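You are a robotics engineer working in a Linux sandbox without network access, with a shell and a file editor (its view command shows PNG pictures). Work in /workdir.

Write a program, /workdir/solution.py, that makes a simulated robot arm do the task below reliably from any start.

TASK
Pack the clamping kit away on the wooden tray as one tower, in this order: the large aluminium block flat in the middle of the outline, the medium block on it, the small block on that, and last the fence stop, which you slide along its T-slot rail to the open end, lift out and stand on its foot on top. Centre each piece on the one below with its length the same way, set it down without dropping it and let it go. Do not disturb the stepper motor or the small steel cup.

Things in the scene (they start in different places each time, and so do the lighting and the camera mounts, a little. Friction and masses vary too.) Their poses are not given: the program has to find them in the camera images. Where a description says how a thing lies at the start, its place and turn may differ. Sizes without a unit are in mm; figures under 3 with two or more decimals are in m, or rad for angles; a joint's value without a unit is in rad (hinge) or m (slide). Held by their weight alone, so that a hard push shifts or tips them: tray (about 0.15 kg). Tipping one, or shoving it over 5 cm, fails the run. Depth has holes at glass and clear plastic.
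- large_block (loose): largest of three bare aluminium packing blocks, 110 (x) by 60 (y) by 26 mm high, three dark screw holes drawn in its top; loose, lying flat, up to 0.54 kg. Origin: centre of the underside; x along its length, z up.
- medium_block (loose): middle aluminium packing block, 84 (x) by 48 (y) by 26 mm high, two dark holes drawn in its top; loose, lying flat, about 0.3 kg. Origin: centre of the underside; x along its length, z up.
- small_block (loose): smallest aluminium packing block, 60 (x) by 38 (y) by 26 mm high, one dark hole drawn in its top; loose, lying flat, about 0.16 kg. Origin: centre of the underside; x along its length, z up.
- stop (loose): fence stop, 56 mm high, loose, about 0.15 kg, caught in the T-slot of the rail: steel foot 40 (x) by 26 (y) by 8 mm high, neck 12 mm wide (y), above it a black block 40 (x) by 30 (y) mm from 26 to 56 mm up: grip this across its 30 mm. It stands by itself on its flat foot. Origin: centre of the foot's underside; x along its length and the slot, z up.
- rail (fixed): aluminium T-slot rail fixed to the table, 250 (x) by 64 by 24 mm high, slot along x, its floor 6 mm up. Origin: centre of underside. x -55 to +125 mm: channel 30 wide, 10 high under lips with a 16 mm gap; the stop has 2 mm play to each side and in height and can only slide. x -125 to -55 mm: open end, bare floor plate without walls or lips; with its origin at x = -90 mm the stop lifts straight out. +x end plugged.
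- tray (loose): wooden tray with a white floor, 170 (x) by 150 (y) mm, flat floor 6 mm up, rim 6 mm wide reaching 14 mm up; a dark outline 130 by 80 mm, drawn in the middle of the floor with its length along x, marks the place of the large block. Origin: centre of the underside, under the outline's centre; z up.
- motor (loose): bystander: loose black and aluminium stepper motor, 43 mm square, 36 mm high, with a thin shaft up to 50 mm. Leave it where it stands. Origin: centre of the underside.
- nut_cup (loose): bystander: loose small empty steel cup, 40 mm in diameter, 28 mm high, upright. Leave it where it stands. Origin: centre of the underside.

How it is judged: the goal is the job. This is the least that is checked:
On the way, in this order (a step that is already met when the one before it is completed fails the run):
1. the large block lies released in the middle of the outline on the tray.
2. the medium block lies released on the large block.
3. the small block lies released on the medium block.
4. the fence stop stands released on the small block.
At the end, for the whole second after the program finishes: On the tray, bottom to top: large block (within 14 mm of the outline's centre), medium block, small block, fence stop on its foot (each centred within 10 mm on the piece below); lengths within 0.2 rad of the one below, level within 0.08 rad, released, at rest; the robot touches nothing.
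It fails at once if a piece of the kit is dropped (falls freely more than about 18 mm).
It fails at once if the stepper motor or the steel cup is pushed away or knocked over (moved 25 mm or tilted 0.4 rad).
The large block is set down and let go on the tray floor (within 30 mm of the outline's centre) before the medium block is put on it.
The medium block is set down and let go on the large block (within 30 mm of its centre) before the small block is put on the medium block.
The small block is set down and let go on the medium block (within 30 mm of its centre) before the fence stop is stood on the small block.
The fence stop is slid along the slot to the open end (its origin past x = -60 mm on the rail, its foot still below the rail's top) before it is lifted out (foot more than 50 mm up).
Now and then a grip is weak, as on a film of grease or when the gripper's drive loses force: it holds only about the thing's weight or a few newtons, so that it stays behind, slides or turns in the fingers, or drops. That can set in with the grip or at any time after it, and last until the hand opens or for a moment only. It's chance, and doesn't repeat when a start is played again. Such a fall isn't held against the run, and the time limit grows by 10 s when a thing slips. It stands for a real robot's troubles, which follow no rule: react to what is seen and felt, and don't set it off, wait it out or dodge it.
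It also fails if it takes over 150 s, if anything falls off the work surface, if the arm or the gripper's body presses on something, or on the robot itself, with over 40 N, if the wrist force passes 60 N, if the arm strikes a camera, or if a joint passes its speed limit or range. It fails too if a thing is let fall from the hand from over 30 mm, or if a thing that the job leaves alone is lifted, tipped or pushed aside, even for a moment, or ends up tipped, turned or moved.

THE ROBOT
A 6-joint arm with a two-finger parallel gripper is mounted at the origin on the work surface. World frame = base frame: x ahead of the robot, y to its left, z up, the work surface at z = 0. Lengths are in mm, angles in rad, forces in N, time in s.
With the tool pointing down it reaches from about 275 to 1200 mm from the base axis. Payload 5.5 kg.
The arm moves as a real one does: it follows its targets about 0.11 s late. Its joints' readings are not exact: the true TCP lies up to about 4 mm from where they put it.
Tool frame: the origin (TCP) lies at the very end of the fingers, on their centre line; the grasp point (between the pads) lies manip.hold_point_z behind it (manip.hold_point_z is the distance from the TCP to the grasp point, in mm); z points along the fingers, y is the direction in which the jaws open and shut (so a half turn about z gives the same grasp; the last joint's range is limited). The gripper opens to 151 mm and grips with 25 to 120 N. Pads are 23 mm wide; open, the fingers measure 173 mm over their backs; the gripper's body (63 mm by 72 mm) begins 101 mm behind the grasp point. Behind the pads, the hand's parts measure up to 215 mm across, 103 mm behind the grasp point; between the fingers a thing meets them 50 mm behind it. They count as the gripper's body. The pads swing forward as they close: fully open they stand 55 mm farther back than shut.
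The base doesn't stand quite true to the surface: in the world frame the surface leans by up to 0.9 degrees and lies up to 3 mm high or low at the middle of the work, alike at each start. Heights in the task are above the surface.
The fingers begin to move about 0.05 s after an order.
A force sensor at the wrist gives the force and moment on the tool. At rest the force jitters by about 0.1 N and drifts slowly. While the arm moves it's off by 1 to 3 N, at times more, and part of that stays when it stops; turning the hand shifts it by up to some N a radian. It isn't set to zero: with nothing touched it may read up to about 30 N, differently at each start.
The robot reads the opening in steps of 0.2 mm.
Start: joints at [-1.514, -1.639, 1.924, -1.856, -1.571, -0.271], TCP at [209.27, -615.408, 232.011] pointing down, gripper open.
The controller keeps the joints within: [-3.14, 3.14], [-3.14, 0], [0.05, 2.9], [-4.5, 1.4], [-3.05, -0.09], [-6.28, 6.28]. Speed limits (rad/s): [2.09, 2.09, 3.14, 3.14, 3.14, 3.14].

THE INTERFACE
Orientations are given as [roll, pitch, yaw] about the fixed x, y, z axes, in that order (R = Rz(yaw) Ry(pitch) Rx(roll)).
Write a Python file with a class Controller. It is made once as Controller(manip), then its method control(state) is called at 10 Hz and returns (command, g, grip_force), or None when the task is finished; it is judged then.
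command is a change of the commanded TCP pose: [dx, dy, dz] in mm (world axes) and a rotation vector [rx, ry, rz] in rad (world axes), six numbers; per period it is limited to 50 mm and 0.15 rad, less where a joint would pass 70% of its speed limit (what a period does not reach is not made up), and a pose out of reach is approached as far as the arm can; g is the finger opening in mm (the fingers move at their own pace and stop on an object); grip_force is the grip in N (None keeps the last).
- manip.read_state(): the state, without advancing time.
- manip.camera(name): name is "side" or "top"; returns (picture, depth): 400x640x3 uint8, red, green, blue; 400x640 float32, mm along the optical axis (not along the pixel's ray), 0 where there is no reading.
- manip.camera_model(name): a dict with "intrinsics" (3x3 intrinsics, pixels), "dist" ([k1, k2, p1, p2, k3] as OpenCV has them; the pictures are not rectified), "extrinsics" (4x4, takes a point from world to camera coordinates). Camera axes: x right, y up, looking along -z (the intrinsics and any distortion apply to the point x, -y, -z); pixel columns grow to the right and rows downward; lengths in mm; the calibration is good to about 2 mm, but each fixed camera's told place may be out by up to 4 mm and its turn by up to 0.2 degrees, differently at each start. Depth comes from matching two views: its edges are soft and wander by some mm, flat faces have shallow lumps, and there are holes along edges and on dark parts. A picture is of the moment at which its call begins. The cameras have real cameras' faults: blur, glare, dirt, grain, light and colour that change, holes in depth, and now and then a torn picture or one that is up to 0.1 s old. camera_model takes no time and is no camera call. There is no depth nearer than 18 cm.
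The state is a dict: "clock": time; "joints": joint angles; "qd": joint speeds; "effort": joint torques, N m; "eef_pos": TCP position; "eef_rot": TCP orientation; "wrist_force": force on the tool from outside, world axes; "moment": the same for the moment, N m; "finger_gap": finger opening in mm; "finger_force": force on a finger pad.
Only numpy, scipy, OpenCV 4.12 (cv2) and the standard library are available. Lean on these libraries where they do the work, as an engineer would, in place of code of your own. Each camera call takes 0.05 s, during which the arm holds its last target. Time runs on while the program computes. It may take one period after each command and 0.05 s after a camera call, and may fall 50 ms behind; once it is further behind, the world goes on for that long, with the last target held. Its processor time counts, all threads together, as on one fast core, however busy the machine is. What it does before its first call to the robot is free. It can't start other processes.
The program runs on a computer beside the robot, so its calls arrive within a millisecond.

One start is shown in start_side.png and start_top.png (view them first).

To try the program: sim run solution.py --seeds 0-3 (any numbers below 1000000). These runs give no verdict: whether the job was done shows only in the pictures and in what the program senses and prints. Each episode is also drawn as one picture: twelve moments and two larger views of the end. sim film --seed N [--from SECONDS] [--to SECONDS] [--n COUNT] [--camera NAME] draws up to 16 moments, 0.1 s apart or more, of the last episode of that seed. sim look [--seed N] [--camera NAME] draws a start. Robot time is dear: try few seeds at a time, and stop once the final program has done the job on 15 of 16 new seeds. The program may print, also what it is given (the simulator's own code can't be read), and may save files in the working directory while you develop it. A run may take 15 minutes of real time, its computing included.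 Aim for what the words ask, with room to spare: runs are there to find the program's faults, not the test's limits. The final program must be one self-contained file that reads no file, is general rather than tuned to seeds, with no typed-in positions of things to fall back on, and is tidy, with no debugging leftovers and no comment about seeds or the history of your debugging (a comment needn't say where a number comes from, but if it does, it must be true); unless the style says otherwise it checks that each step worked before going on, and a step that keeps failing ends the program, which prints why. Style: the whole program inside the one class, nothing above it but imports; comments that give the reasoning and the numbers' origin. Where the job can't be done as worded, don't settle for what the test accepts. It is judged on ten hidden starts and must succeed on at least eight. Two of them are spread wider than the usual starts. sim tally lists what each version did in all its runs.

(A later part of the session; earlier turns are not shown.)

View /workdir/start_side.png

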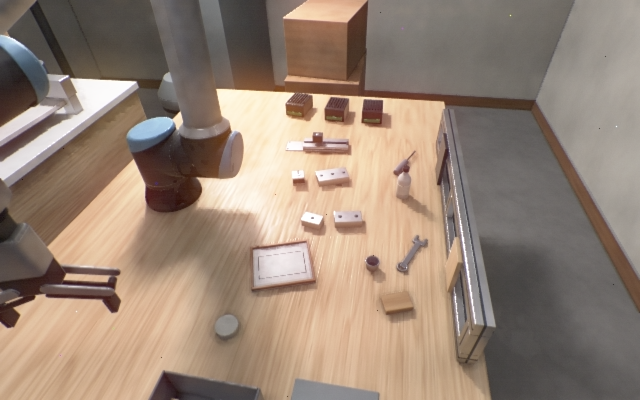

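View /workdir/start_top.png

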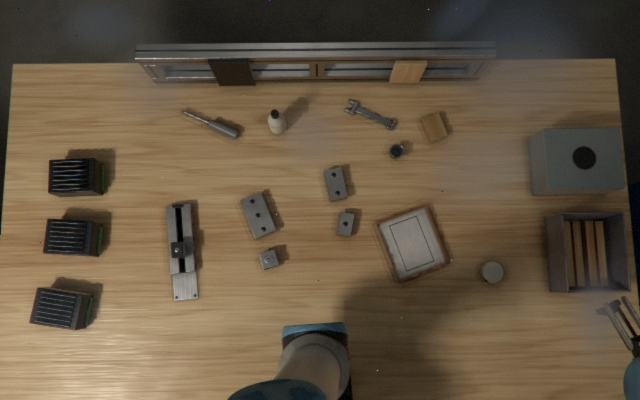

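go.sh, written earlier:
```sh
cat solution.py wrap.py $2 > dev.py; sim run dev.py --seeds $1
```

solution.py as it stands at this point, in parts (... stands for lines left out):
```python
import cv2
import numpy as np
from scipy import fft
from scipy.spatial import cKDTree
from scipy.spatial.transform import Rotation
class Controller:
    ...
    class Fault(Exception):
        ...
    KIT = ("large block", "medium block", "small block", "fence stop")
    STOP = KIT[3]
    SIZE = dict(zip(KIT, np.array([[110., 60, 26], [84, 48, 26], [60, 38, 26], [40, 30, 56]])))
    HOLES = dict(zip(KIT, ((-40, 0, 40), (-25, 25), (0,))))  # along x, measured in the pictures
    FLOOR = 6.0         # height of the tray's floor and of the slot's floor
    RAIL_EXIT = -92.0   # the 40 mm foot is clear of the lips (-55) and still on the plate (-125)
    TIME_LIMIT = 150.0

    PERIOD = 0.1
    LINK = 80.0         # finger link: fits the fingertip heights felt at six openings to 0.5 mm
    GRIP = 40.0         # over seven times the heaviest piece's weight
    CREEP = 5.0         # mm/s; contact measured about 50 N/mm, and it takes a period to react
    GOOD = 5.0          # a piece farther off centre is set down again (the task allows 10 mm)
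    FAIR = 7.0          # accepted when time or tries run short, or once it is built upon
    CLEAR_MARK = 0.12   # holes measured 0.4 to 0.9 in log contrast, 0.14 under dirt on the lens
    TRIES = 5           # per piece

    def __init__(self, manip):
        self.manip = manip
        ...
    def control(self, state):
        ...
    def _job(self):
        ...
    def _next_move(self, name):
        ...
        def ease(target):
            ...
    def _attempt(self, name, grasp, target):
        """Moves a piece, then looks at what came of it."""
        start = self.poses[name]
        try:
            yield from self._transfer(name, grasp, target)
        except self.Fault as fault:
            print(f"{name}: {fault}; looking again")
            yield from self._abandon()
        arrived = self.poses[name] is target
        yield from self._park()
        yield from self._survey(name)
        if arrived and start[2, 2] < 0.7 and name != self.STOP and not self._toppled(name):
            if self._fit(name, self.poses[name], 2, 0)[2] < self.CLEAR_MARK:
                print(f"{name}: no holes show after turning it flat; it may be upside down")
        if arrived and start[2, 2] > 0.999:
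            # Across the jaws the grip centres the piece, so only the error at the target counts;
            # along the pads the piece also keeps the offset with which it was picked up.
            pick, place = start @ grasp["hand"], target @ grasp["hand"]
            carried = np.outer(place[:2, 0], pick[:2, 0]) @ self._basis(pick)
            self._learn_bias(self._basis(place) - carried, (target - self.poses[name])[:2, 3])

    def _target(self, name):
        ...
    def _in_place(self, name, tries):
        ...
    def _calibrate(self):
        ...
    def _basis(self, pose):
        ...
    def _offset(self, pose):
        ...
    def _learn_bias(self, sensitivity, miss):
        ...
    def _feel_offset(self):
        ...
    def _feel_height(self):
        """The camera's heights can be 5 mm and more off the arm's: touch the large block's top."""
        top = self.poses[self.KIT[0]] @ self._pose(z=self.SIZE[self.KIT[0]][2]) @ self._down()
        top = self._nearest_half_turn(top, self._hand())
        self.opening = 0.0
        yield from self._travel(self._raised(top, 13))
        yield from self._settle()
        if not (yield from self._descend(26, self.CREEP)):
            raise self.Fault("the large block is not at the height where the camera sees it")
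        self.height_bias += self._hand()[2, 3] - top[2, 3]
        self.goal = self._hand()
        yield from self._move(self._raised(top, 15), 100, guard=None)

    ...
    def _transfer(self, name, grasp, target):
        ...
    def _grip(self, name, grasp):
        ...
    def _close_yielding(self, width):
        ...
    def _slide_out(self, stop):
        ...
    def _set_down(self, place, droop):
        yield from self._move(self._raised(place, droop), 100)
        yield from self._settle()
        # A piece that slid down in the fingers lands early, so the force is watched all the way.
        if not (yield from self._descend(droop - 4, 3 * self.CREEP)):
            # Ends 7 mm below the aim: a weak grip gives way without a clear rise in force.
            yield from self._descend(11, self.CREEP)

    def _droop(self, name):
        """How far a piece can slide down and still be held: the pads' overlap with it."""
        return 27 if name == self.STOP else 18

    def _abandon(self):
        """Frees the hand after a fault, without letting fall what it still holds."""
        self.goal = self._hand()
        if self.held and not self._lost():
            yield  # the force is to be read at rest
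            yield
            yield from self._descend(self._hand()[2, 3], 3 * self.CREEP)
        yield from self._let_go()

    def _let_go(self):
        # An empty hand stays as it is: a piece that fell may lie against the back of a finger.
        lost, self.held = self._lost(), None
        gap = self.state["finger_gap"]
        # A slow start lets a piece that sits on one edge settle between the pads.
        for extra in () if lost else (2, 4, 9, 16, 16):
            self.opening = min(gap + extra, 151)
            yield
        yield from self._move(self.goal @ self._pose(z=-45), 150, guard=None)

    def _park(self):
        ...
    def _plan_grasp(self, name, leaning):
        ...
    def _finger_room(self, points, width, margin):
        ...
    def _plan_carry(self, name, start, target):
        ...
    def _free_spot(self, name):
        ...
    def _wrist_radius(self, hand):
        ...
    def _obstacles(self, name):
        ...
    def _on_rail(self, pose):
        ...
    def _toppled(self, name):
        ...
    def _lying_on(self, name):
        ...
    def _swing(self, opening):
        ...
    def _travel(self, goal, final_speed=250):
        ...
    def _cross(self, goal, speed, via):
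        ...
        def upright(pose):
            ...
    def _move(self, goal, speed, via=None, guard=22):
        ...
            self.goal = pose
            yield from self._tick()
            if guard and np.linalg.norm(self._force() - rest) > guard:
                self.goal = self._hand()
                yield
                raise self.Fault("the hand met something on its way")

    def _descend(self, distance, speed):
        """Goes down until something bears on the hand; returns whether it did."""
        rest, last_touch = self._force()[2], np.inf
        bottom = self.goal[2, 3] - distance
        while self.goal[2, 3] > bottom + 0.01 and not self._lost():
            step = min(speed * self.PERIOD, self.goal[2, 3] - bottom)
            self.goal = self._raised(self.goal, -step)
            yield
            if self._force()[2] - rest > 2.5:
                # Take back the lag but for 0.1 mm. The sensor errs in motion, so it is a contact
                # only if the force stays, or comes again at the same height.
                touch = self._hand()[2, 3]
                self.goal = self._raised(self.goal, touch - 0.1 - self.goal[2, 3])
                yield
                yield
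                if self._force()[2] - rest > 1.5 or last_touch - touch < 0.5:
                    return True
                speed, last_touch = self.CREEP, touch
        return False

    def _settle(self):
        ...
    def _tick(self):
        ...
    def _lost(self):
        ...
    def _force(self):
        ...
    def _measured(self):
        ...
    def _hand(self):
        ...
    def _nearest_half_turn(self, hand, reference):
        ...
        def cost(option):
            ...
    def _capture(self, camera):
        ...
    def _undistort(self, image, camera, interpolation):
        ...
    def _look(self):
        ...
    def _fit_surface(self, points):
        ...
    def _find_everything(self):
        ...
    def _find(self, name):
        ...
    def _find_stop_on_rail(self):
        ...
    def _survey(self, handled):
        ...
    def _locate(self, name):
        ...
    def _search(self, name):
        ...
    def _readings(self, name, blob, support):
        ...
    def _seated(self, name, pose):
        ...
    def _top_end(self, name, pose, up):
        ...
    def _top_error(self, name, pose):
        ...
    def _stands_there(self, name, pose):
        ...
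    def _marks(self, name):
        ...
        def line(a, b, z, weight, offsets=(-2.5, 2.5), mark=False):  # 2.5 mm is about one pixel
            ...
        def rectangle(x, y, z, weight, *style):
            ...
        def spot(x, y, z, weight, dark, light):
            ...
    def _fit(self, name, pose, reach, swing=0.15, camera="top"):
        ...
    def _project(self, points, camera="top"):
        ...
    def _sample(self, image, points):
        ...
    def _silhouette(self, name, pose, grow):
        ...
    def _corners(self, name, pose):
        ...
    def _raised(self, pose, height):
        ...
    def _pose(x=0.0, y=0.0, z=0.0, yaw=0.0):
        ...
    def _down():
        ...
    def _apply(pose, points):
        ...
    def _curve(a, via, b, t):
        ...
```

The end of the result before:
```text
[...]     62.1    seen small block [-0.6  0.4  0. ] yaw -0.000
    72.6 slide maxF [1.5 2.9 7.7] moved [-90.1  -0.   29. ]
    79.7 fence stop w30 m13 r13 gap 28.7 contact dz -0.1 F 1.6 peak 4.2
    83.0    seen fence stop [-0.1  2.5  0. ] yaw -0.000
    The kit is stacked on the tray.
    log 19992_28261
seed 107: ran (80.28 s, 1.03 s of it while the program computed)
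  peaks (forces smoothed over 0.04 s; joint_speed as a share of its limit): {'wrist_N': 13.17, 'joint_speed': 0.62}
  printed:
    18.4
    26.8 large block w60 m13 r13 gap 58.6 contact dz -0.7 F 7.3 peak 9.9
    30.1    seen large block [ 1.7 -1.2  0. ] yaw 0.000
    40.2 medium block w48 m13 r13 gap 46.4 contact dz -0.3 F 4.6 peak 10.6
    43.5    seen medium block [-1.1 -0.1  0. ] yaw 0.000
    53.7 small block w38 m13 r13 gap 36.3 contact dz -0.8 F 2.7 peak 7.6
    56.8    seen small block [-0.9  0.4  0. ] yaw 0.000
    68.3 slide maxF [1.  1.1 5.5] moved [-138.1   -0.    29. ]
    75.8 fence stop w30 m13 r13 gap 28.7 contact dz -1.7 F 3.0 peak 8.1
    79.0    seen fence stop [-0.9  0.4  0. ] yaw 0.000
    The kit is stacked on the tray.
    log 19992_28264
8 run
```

```bash
cd /workdir; cat > e4.py <<'E'
class Controller(Controller):
    def control(s,st):
        r=super().control(st)
        if r and s.phase in('slide',) and 62<st['clock']<66: s.p(s.phase,s.goal[:3,3],s._hand()[:3,3],st['wrist_force'],st['finger_gap'].__round__(1),round(st['finger_force'],1),s.opening)
        return r
E
sh go.sh 101 e4.py | cut -c1-140
```

```text
seed 101: ran (78.39 s, 0.94 s of it while the program computed)
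  peaks (forces smoothed over 0.04 s; joint_speed as a share of its limit): {'wrist_N': 15.74, 'joint_speed': 0.56}
  printed:
    16.3 bias [-3.1  0.1  0.4 -2.3  0.1  0.3] 4.802011747993806
    24.0 large block w60 m13 r13 gap 58.8 yield [0. 0.] contact dz 0.9 F 6.8 peak 9.4
    27.7    seen large block [ 1.8 -2.3  0. ] yaw 0.000 bias [-3.1  0.1  0.4 -2.3  0.1  0.3]
    37.1 medium block w48 m13 r13 gap 46.4 yield [0. 0.] contact dz 0.7 F 4.1 peak 5.8
    40.7    seen medium block [-1.5 -0.2  0. ] yaw 0.000 bias [-2.8  0.3  1.1 -3.5 -0.4 -2.3]
    51.7 small block w38 m13 r13 gap 36.3 yield [0. 0.] contact dz 0.8 F 2.3 peak 4.9
    55.3    seen small block [1.  0.1 0. ] yaw 0.000 bias [-2.4  0.4  2.2 -3.2 -0.2 -2.7]
    62.1 slide [ 455.4 -265.2   34.6] [ 455.6 -265.5   33.9] [  4.  -10.4  -0.6] 28.4 40.5 18.0
    62.2 slide [ 455.4 -265.2   34.6] [ 455.3 -265.1   34. ] [ 3.5 -9.7 -3.7] 28.4 40.2 18.0
    62.3 slide [ 453.9 -265.4   34.6] [ 455.3 -265.1   34.3] [ 3.4 -9.7 -3.5] 28.4 40.2 18.0
    62.4 slide [ 451.  -265.8   34.6] [ 455.1 -265.1   34.5] [ 3.3 -9.8 -3.6] 28.4 40.2 18.0
    62.5 slide [ 446.5 -266.4   34.6] [ 453.6 -265.3   34.4] [ 3.9 -9.4 -3.6] 28.4 40.2 18.0
    62.6 slide [ 441.5 -267.    34.6] [ 450.7 -265.7   34.4] [ 3.6 -9.3 -3.8] 28.4 40.2 18.0
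    62.7 slide [ 436.6 -267.7   34.6] [ 446.6 -266.3   34.4] [ 4.  -9.9 -3.4] 28.4 40.2 18.0
    62.8 slide [ 431.6 -268.3   34.6] [ 441.8 -266.8   34.4] [ 4.1 -9.9 -3.9] 28.4 40.2 18.0
    62.9 slide [ 426.7 -269.    34.6] [ 436.8 -267.5   34.4] [  3.7 -10.2  -3.6] 28.4 40.2 18.0
    63.0 slide [ 421.7 -269.6   34.6] [ 431.9 -268.2   34.5] [  4.2 -10.4  -3.2] 28.4 40.2 18.0
    63.1 slide [ 416.7 -270.3   34.6] [ 427.  -268.8   34.4] [ 3.5 -9.5 -3.9] 28.4 40.2 18.0
    63.2 slide [ 411.8 -270.9   34.6] [ 422.  -269.4   34.4] [ 3.4 -9.8 -3.8] 28.4 40.2 18.0
    63.3 slide [ 406.8 -271.6   34.6] [ 417.  -270.1   34.4] [ 3.2 -9.9 -3.5] 28.4 40.2 18.0
    63.4 slide [ 401.9 -272.2   34.6] [ 412.1 -270.8   34.4] [  3.1 -10.   -3.7] 28.4 40.2 18.0
    63.5 slide [ 396.9 -272.9   34.6] [ 407.1 -271.4   34.4] [ 3.3 -9.4 -3.8] 28.4 40.2 18.0
    63.6 slide [ 392.  -273.5   34.6] [ 402.1 -272.1   34.4] [ 3.4 -9.1 -4. ] 28.4 40.2 18.0
    63.7 slide [ 387.  -274.2   34.6] [ 397.2 -272.7   34.4] [ 3.4 -9.7 -3.2] 28.4 40.2 18.0
    63.8 slide [ 382.  -274.9   34.6] [ 392.3 -273.4   34.5] [ 3.1 -9.6 -3. ] 28.4 40.2 18.0
    63.9 slide [ 377.1 -275.5   34.6] [ 387.3 -274.    34.4] [ 3.5 -9.6 -3.2] 28.4 40.2 18.0
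    64.0 slide [ 372.1 -276.2   34.6] [ 382.3 -274.7   34.4] [ 4.  -9.8 -3.4] 28.4 40.2 18.0
    64.1 slide [ 367.2 -276.8   34.6] [ 377.4 -275.3   34.4] [ 3.8 -9.2 -3.1] 28.4 40.2 18.0
    64.2 slide [ 362.2 -277.5   34.6] [ 372.5 -276.    34.5] [  3.4 -10.1  -3.1] 28.4 40.2 18.0
    64.3 slide [ 357.5 -278.1   34.6] [ 367.5 -276.6   34.4] [ 3.6 -9.9 -3.8] 28.4 40.2 18.0
    64.4 slide [ 357.5 -278.1   34.6] [ 362.6 -277.3   34.5] [ 3.7 -9.3 -3.9] 28.4 40.2 18.0
    64.5 slide [ 357.5 -278.1   34.6] [ 358.6 -277.8   34.4] [ 3.  -9.6 -3.5] 28.4 40.2 18.0
    64.6 slide [ 357.5 -278.1   34.8] [ 357.6 -277.9   34.4] [ 3.2 -9.6 -3.7] 28.4 40.2 18.0
    64.7 slide [ 357.5 -278.1   35.2] [ 357.4 -277.9   34.5] [ 3.5 -9.4 -3.5] 28.4 40.2 18.0
    64.8 slide [ 357.5 -278.1   35.8] [ 357.4 -277.9   34.6] [ 3.4 -9.6 -3.8] 28.4 40.2 18.0
    64.9 slide [ 357.5 -278.1   36.6] [ 357.4 -278.    35. ] [ 3.7 -9.6 -3.6] 28.4 40.2 18.0
    65.0 slide [ 357.5 -278.1   37.3] [ 357.4 -277.9   35.7] [ 3.5 -9.8 -3.6] 28.4 40.2 18.0
    65.1 slide [ 357.5 -278.1   38. ] [ 357.4 -277.9   36.4] [ 3.4 -9.5 -3.1] 28.4 40.2 18.0
    65.2 slide [ 357.5 -278.1   38.4] [ 357.4 -277.9   37.1] [ 3.7 -9.4 -3.7] 28.4 40.2 18.0
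    65.3 slide [ 357.5 -278.1   38.6] [ 357.4 -277.9   37.7] [ 3.5 -9.5 -3.4] 28.4 40.2 18.0
    65.4 slide [ 357.5 -278.1   39.9] [ 357.4 -278.    38.2] [ 3.7 -9.4 -3.6] 28.4 40.2 18.0
    65.5 slide [ 357.5 -278.1   43.3] [ 357.4 -277.9   38.6] [ 3.5 -9.5 -3.8] 28.4 40.2 18.0
    65.6 slide [ 357.5 -278.1   48. ] [ 357.4 -277.9   40. ] [ 3.1 -9.5 -4. ] 28.4 40.2 18.0
    65.7 slide [ 357.5 -278.1   53.1] [ 357.4 -277.9   43.1] [ 3.4 -9.5 -3.9] 28.4 40.2 18.0
    65.8 slide [ 357.5 -278.1   57.8] [ 357.4 -277.9   47.6] [ 3.1 -9.5 -4. ] 28.4 40.2 18.0
    65.9 slide [ 357.5 -278.1   61.3] [ 357.4 -277.9   52.5] [ 3.9 -9.5 -3.6] 28.4 40.2 18.0
    66.0 slide [ 357.5 -278.1   62.6] [ 357.4 -278.    57.1] [ 4.  -9.3 -3.3] 28.4 40.2 18.0
    66.1 slide maxF [0.8 0.8 6.1] moved [-98.8  -0.   29. ]
    73.5 fence stop w30 m13 r13 gap 28.4 yield [0. 0.] contact dz 0.7 F 2.9 peak 7.6
    77.1    seen fence stop [-2.   0.3  0. ] yaw -0.000 bias [-2.3  0.5  2.9 -3.3 -0.4 -2.4]
    The kit is stacked on the tray.
    log 20111_5927
seed 101 drawn, picture: /workdir/pics/film_42_101.png
1 run
```

```bash
cd /workdir; cat > e4.py <<'E'
class Controller(Controller):
    k=0
    def _in_place(s,n,t): return n!=s.STOP
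    def _tick(s):
        yield from super()._tick()
        if s.phase=='slide':
            s.k+=1
            if s.k==12: s.t0=s.state['clock'];raise s.Fault('test')
    def control(s,st):
        r=super().control(st)
        if r and s.k>=11: s.p(s.phase,s.goal[:3,3],s._hand()[:3,3],st['wrist_force'],st['finger_gap'].__round__(1),round(st['finger_force'],1),s.opening)
        if s.k>=12 and st['clock']>s.t0+1.5: return None
        return r
E
sh go.sh 101 e4.py | cut -c1-140
```

```text
seed 101: ran (25.91 s, 0.46 s of it while the program computed)
  peaks (forces smoothed over 0.04 s; joint_speed as a share of its limit): {'wrist_N': 30.79, 'joint_speed': 0.37}
  printed:
    16.1 bias [-3.1  0.1  0.4 -2.3  0.1  0.3] 4.80193715108927
    22.9 slide [ 418.2 -268.8   34.6] [ 428.4 -267.3   34.5] [ 3.8 -9.9 -3.5] 28.4 40.1 18.0
    fence stop: test; looking again
    23.0 slide [ 423.5 -268.    34.5] [ 423.5 -268.    34.5] [ 3.6 -9.9 -3.8] 28.4 40.1 18.0
    23.1 slide [ 423.5 -268.    34.5] [ 420.3 -268.3   34.4] [ 2.  -9.8 -3.9] 28.4 40.1 18.0
    23.2 slide [ 423.5 -268.    33. ] [ 422.4 -268.    34.3] [ 3.6 -9.8 -4. ] 28.4 40.1 18.0
    23.3 slide [ 423.5 -268.    31.5] [ 423.3 -267.9   34.1] [ 3.4 -9.9 -3.6] 28.4 40.1 18.0
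    23.4 slide [ 423.5 -268.    33.6] [ 424.  -268.7   33.7] [-0.2 -5.8 24. ] 28.4 43.7 18.0
    23.5 slide [ 423.5 -268.    33.6] [ 424.6 -269.4   33.8] [ 1.6 -7.3 20.7] 28.4 43.4 18.0
    23.6 slide [ 423.5 -268.    33.6] [ 424.1 -268.7   33.9] [  4.1 -10.3   1.6] 28.4 40.8 30.441000000000003
    23.7 slide [ 423.5 -268.    33.6] [ 423.6 -268.2   33.8] [ 3.5 -9.8 -1.9] 30.4 0.1 32.441
    23.8 slide [ 423.5 -268.    33.6] [ 423.5 -268.    33.7] [ 3.6 -9.7 -1.9] 32.3 0.0 37.441
    23.9 slide [ 423.5 -268.    33.6] [ 423.5 -267.9   33.6] [ 3.5 -9.7 -2. ] 37.0 0.0 44.441
    24.0 slide [ 423.5 -268.    33.6] [ 423.5 -268.    33.6] [ 3.4 -9.7 -2.1] 43.3 0.0 44.441
    24.1 slide [ 423.5 -268.    38.3] [ 423.5 -268.    33.6] [ 3.5 -9.8 -2.1] 44.5 0.0 44.441
    24.2 slide [ 423.5 -268.    49.5] [ 423.4 -267.9   34.3] [ 3.  -9.6 -2.6] 44.5 0.0 44.441
    24.3 slide [ 423.5 -268.    62.8] [ 423.3 -267.8   39. ] [  3.  -10.1  -2.9] 44.5 0.0 44.441
    24.4 slide [ 423.5 -268.    74. ] [ 423.4 -267.8   49. ] [ 3.7 -9.8 -2.6] 44.5 0.0 44.441
    24.5 slide [ 423.5 -268.    78.6] [ 423.5 -268.    61.4] [  3.4 -10.4  -1.9] 44.5 0.0 44.441
    24.6 slide [ 423.5 -268.    84.2] [ 423.7 -268.2   72. ] [ 3.9 -9.9 -1.1] 44.5 0.0 44.441
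seed 101 drawn, picture: /workdir/pics/film_43_101.png
1 run
```

```bash
cd /workdir; python3 - <<'E'
s=open('solution.py').read()
def rep(a,b,n=1):
    global s
    assert s.count(a)==1,(s.count(a),a)
    s=s.replace(a,b)
rep("    CREEP = 5.0         # mm/s; contact measured about 50 N/mm, and it takes a period to react\n",
"""    # A contact is overrun by about 0.12 s of travel. Stiffness measured about 50 N/mm on the bare
    # fingertips and up to 35 N/mm through a held piece, so these speeds (mm/s) keep under 35 N.
    CREEP = 5.0         # where a contact is expected
    FEEL = 8.0          # with a piece in the hand, where one is merely possible
""")
rep("self._descend(droop - 4, 3 * self.CREEP)","self._descend(droop - 4, self.FEEL)")
rep("self._descend(self._hand()[2, 3], 3 * self.CREEP)","self._descend(self._hand()[2, 3], self.FEEL)")
rep('''    def _abandon(self):
        """Frees the hand after a fault, without letting fall what it still holds."""
        self.goal = self._hand()
        if self.held and not self._lost():
''','''    def _abandon(self, free_above=np.inf):
        """Frees the hand after a fault, without letting fall what it still holds.

        Down to the hand height `free_above` nothing can be under the piece.
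        """
        self.goal = self._hand()
        if self.held and not self._lost():
            while self.goal[2, 3] > free_above and not self._lost():
                self.goal = self._raised(self.goal, -min(8, self.goal[2, 3] - free_above + 0.1))
                yield
''')
rep('''        start = self.poses[name]
        try:''','''        start = self.poses[name]
        pick, place = start @ grasp["hand"], target @ grasp["hand"]
        try:''')
rep('''            pick, place = start @ grasp["hand"], target @ grasp["hand"]
            carried''','''            carried''')
rep('''looking again")
            yield from self._abandon()''','''looking again")
            yield from self._abandon(pick[2, 3] + self._droop(name) if self.lifting else np.inf)''')
open('solution.py','w').write(s)
E
awk 'length>100{print FNR}' solution.py
cat > e5.py <<'E'
class Controller(Controller):
    todo=['medium block','fence stop','slide']
    k=0
    def _transfer(s,n,*a):
        s.cur=n;s.z0=(s.poses[n]@a[0]['hand'])[2,3]
        return (yield from super()._transfer(n,*a))
    def _tick(s):
        yield from super()._tick()
        if s.phase=='slide' and 'slide' in s.todo:
            s.k+=1
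            if s.k==12: s.todo.remove('slide');raise s.Fault('test')
        if s.held and s.lifting and s.cur in s.todo and s.goal[2,3]>s.z0+45:
            s.todo.remove(s.cur);raise s.Fault('test high')
E
sh go.sh 101 e5.py | cut -c1-110
```

```text
seed 101: ran (119.52 s, 1.32 s of it while the program computed)
  peaks (forces smoothed over 0.04 s; joint_speed as a share of its limit): {'wrist_N': 35.51, 'joint_speed': 
  printed:
    16.3 bias [-3.1  0.1  0.4 -2.3  0.1  0.3] 4.801962436785317
    24.8 large block w60 m13 r13 gap 58.8 yield [0. 0.] contact dz 0.8 F 5.8 peak 8.9
    28.6    seen large block [ 1.7 -1.8  0. ] yaw 0.000 bias [-3.1  0.1  0.4 -2.3  0.1  0.3]
    medium block: test high; looking again
    40.9    seen medium block [  32.4 -295.7  -32. ] yaw 0.896 bias [-2.7  0.4  1.3 -3.3 -0.3 -1.8]
    51.6 medium block w48 m13 r9 gap 46.4 yield [0. 0.] contact dz 0.7 F 3.6 peak 5.3
    55.4    seen medium block [-1.   0.4  0. ] yaw 0.000 bias [-2.7  0.4  1.3 -3.3 -0.3 -1.8]
    67.2 small block w38 m13 r13 gap 36.3 yield [0. 0.] contact dz 0.8 F 1.7 peak 4.3
    70.7    seen small block [ 1.1 -0.9  0. ] yaw 0.000 bias [-2.4  0.4  2.1 -3.2 -0.2 -2.4]
    fence stop: test; looking again
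    82.5    seen fence stop [-106.1 -612.8  -78. ] yaw 0.236 bias [-2.4  0.4  2.8 -3.4 -0.5 -2.6]
    91.4 slide maxF [1.4 1.4 5.4] moved [-65.2  -0.   29. ]
    fence stop: test high; looking again
    98.9    seen fence stop [-169.7 -628.2  -78. ] yaw 0.236 bias [-2.4  0.4  2.8 -3.4 -0.5 -2.6]
    105.9 slide maxF [0.9 0.5 6.7] moved [ 0.  0. 29.]
    114.6 fence stop w30 m13 r13 gap 28.4 yield [0. 0.] contact dz 0.6 F 2.6 peak 6.6
    118.2    seen fence stop [-2.5  0.2  0. ] yaw -0.000 bias [-2.4  0.4  2.8 -3.4 -0.5 -2.6]
    The kit is stacked on the tray.
    log 20288_8471
seed 101 drawn, picture: /workdir/pics/film_44_101.png
1 run
```

```bash
cd /workdir; python3 - <<'E'
s=open('solution.py').read()
def rep(a,b,n=1):
    global s
    assert s.count(a)==1,(s.count(a),a)
    s=s.replace(a,b)
def between(a,b,new):
    global s
    i=s.index(a);j=s.index(b,i);s=s[:i]+new+s[j:]
rep("so these speeds (mm/s) keep under 35 N.","so these speeds (mm/s) mean up to 35 N.")
between("        if not (yield from self._descend(droop - 4","    def _droop",'''        # It ends 7 mm below the aim at the latest: a weak grip gives way without a clear rise.
        yield from self._descend(place[2, 3] - 7, place[2, 3] + 4)

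''')
between("    def _abandon","    def _let_go",'''    def _abandon(self, picked_at=None, droop=0):
        """Frees the hand after a fault, without letting fall what it still holds.

        If the piece is over the place it came from, `picked_at` is the hand's height there.
        """
        self.goal = self._hand()
        if self.held and not self._lost():
            while picked_at is not None and self.goal[2, 3] > picked_at + droop + 0.01:
                self.goal = self._raised(self.goal, -min(8, self.goal[2, 3] - picked_at - droop))
                yield
            yield  # the force is to be read at rest
            yield
            # 25 mm below the surface allows for the fingers' swing at the widest grasp.
            yield from self._descend(-25, -25 if picked_at is None else picked_at + 4)
        yield from self._let_go()

''')
rep("self._abandon(pick[2, 3] + self._droop(name) if self.lifting else np.inf)","self._abandon(pick[2, 3] if self.lifting else None, self._droop(name))")
rep("self._descend(26, self.CREEP)","self._descend(top[2, 3] - 13, np.inf)")
between("    def _descend","            self.goal = self._raised(self.goal, -step)",'''    def _descend(self, bottom, creep_below):
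        """Goes down to the height `bottom` unless something bears on the hand: whether it did."""
        rest, last_touch = self._force()[2], np.inf
        while self.goal[2, 3] > bottom + 0.01 and not self._lost():
            speed = self.CREEP if self.goal[2, 3] < creep_below else self.FEEL
            step = min(speed * self.PERIOD, self.goal[2, 3] - bottom)
''')
rep("speed, last_touch = self.CREEP, touch","creep_below, last_touch = np.inf, touch")
open('solution.py','w').write(s)
E
awk 'length>100{print FNR}' solution.py; sh go.sh 108 e5.py | cut -c1-110
```

```text
seed 108: ran (125.42 s, 1.37 s of it while the program computed)
  peaks (forces smoothed over 0.04 s; joint_speed as a share of its limit): {'wrist_N': 12.45, 'joint_speed': 
  printed:
    18.3 bias [ 0.8  0.   0.1 -0.6 -0.  -0.1] 0.5720529733095212
    26.1 large block w60 m13 r13 gap 58.6 yield [0. 0.] contact dz -0.4 F 6.4 peak 12.5
    29.6    seen large block [ 1.6 -1.6  0. ] yaw 0.000 bias [ 0.8  0.   0.1 -0.6 -0.  -0.1]
    medium block: test high; looking again
    40.0    seen medium block [ 34.9 213.1 -32. ] yaw 0.880 bias [-0.2  1.   2.6 -0.1 -0.  -1. ]
    44.2 LOW finger force 23.09538871049881 carry
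    medium block: it slipped out of the fingers; looking again
    47.5    seen medium block [ 34.3 212.8 -32. ] yaw 0.880 bias [-0.2  1.   2.6 -0.1 -0.  -1. ]
    57.0 medium block w48 m13 r13 gap 46.4 yield [0. 0.] contact dz 0.5 F 2.6 peak 8.9
    60.4    seen medium block [-0.6 -0.3  0. ] yaw 0.000 bias [-0.2  1.   2.6 -0.1 -0.  -1. ]
    71.0 small block w38 m13 r13 gap 36.1 yield [0. 0.] contact dz 0.1 F 1.9 peak 5.1
    74.3    seen small block [-0.6 -0.3  0. ] yaw -0.000 bias [ 0.   1.1  2.1  0.2 -0.2 -1.4]
    fence stop: test; looking again
    86.8    seen fence stop [-319.6 -599.8  -78. ] yaw 0.394 bias [-0.1  1.2  2.4  0.  -0.2 -1.2]
    96.4 slide maxF [0.6 1.  5.7] moved [-91.2   0.   29. ]
    fence stop: test high; looking again
    104.5    seen fence stop [-233.8 -635.3  -78. ] yaw 0.394 bias [-0.1  1.2  2.4  0.  -0.2 -1.2]
    111.7 slide maxF [0.3 0.7 5.8] moved [ 0.  0. 29.]
    120.8 fence stop w30 m13 r13 gap 28.4 yield [0. 0.] contact dz -0.4 F 2.2 peak 6.9
    124.1    seen fence stop [-2.7 -0.2  0. ] yaw 0.000 bias [-0.1  1.2  2.4  0.  -0.2 -1.2]
    The kit is stacked on the tray.
    log 20452_10908
seed 108 drawn, picture: /workdir/pics/film_45_108.png
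1 run
```

```bash
cd /workdir; sim run solution.py --seeds 200-207 | sed 's/peaks (.*limit)//'
```

```text
seed 200: ran (82.71 s, 1.16 s of it while the program computed)
  : {'wrist_N': 12.3, 'joint_speed': 0.69}
  printed:
    The kit is stacked on the tray.
seed 201: ran (83.35 s, 1.5 s of it while the program computed)
  : {'wrist_N': 12.63, 'joint_speed': 0.67}
  printed:
    The kit is stacked on the tray.
seed 202: ran (84.2 s, 0.95 s of it while the program computed)
  : {'wrist_N': 14.86, 'joint_speed': 0.6}
  printed:
    The kit is stacked on the tray.
seed 203: ran (82.6 s, 1.15 s of it while the program computed)
  : {'wrist_N': 12.16, 'joint_speed': 0.62}
  printed:
    The kit is stacked on the tray.
seed 204: ran (83.22 s, 1.07 s of it while the program computed)
  : {'wrist_N': 20.81, 'joint_speed': 0.7}
  printed:
    The kit is stacked on the tray.
seed 205: ran (81.75 s, 1.0 s of it while the program computed)
  : {'wrist_N': 11.82, 'joint_speed': 0.61}
  printed:
    The kit is stacked on the tray.
seed 206: ran (86.5 s, 0.95 s of it while the program computed)
  : {'wrist_N': 13.24, 'joint_speed': 0.67}
  printed:
    The kit is stacked on the tray.
seed 207: ran (83.16 s, 1.31 s of it while the program computed)
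  : {'wrist_N': 14.5, 'joint_speed': 0.61}
  printed:
    The kit is stacked on the tray.
seed 200 drawn, picture: /workdir/pics/film_53_200.png
seed 201 drawn, picture: /workdir/pics/film_53_201.png
seed 202 drawn, picture: /workdir/pics/film_53_202.png
seed 203 drawn, picture: /workdir/pics/film_53_203.png
seed 204 drawn, picture: /workdir/pics/film_53_204.png
seed 205 drawn, picture: /workdir/pics/film_53_205.png
seed 206 drawn, picture: /workdir/pics/film_53_206.png
seed 207 drawn, picture: /workdir/pics/film_53_207.png
8 run
```

```bash
cd /workdir; sim run solution.py --seeds 208-215 | sed 's/peaks (.*limit)//' | grep -v drawn; sim tally | tail -3
python3 - <<'E'
import cv2,glob,numpy as np
T=[];S=[]
for s in range(200,216):
    im=cv2.imread(glob.glob(f'pics/film_*_{s}.png')[0])
    for L,c in((T,im[790:1010,80:520]),(S,im[780:1090,800:1060])):
        c=c.copy();cv2.putText(c,str(s),(4,14),0,.5,(0,255,255),1);L.append(c)
g=lambda L,n:np.vstack([np.hstack(L[i:i+n]) for i in range(0,16,n)])
cv2.imwrite('a.png',g(T,4));cv2.imwrite('b.png',cv2.resize(g(S,4),None,fx=1.5,fy=1.5,interpolation=2))
E
```

View /workdir/a.png

View /workdir/b.png

```text
seed 208: ran (82.74 s, 0.89 s of it while the program computed)
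  : {'wrist_N': 12.09, 'joint_speed': 0.66}
  printed:
    The kit is stacked on the tray.
seed 209: ran (96.2 s, 1.4 s of it while the program computed)
  : {'wrist_N': 13.43, 'joint_speed': 0.69}
  printed:
    fence stop: the grip lost its force; looking again
    The kit is stacked on the tray.
seed 210: ran (93.82 s, 1.23 s of it while the program computed)
  : {'wrist_N': 11.89, 'joint_speed': 0.64}
  printed:
    The kit is stacked on the tray.
seed 211: ran (82.34 s, 1.29 s of it while the program computed)
  : {'wrist_N': 15.7, 'joint_speed': 0.63}
  printed:
    The kit is stacked on the tray.
seed 212: ran (83.9 s, 0.95 s of it while the program computed)
  : {'wrist_N': 15.09, 'joint_speed': 0.57}
  printed:
    The kit is stacked on the tray.
seed 213: ran (81.28 s, 1.33 s of it while the program computed)
  : {'wrist_N': 13.69, 'joint_speed': 0.55}
  printed:
    The kit is stacked on the tray.
seed 214: ran (85.91 s, 1.46 s of it while the program computed)
  : {'wrist_N': 13.21, 'joint_speed': 0.7}
  printed:
    The kit is stacked on the tray.
seed 215: ran (100.64 s, 1.34 s of it while the program computed)
  : {'wrist_N': 15.58, 'joint_speed': 0.64}
  printed:
    The kit is stacked on the tray.
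8 run
version 16, dev.py: 1 runs, on seeds 101; peak wrist force 36 N, highest fall 0 mm, largest shift of a thing to be left alone 0 mm
version 17, dev.py: 1 runs, on seeds 108; peak wrist force 12 N, highest fall 0 mm, largest shift of a thing to be left alone 0 mm
version 18, solution.py as it stands: 16 runs, on seeds 200-215; peak wrist force 21 N, highest fall 0 mm, largest shift of a thing to be left alone 0 mm
```

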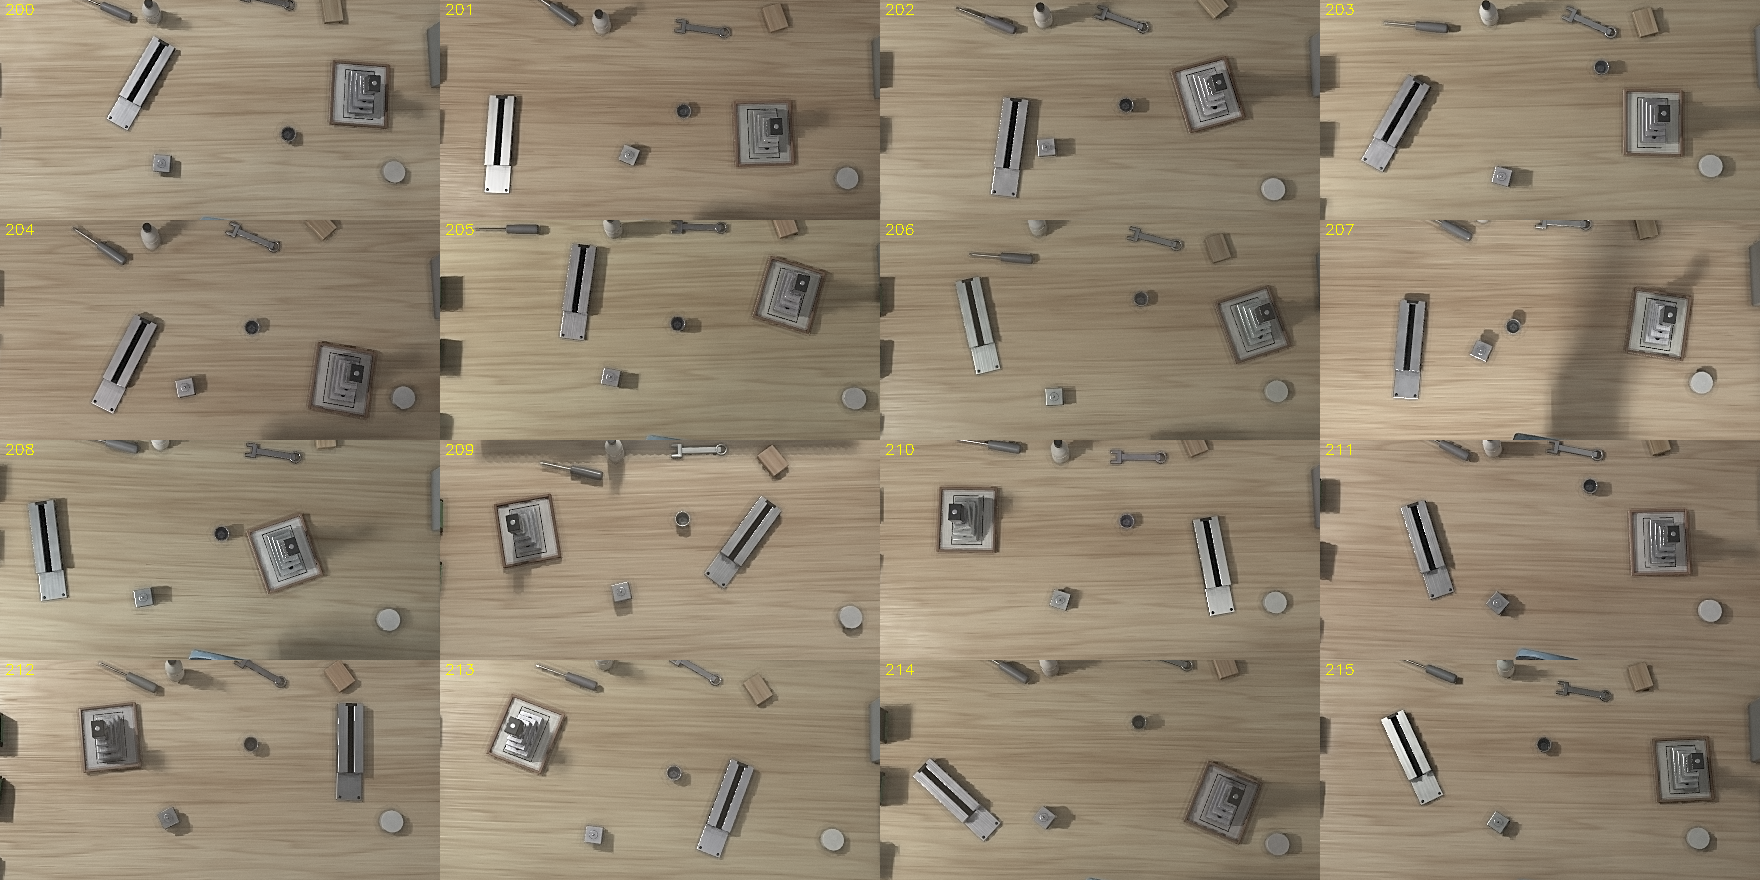

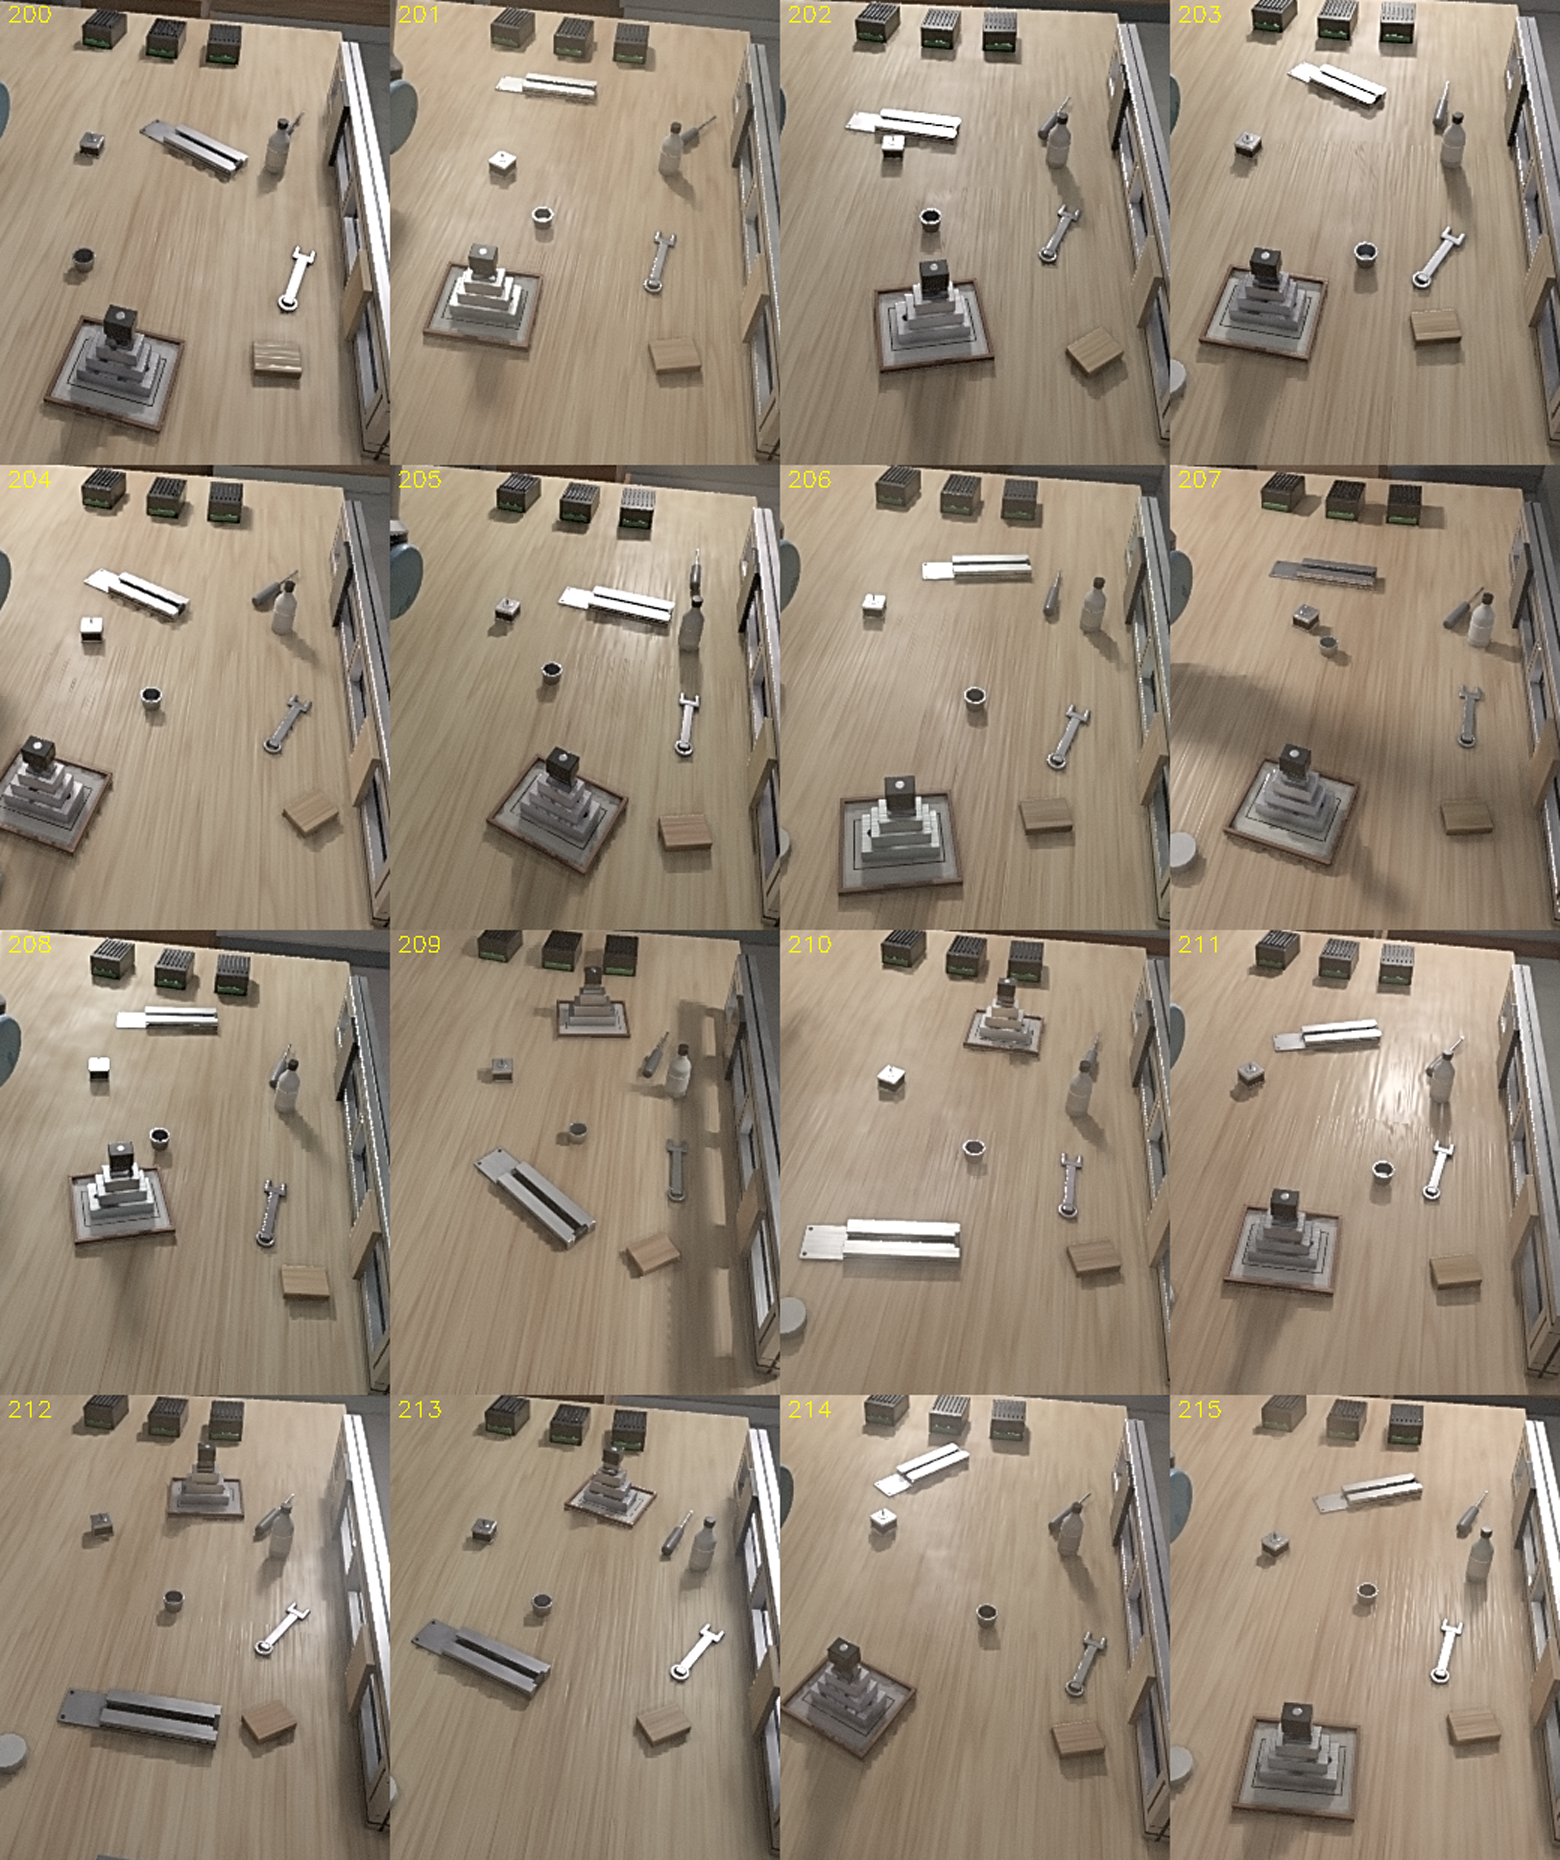

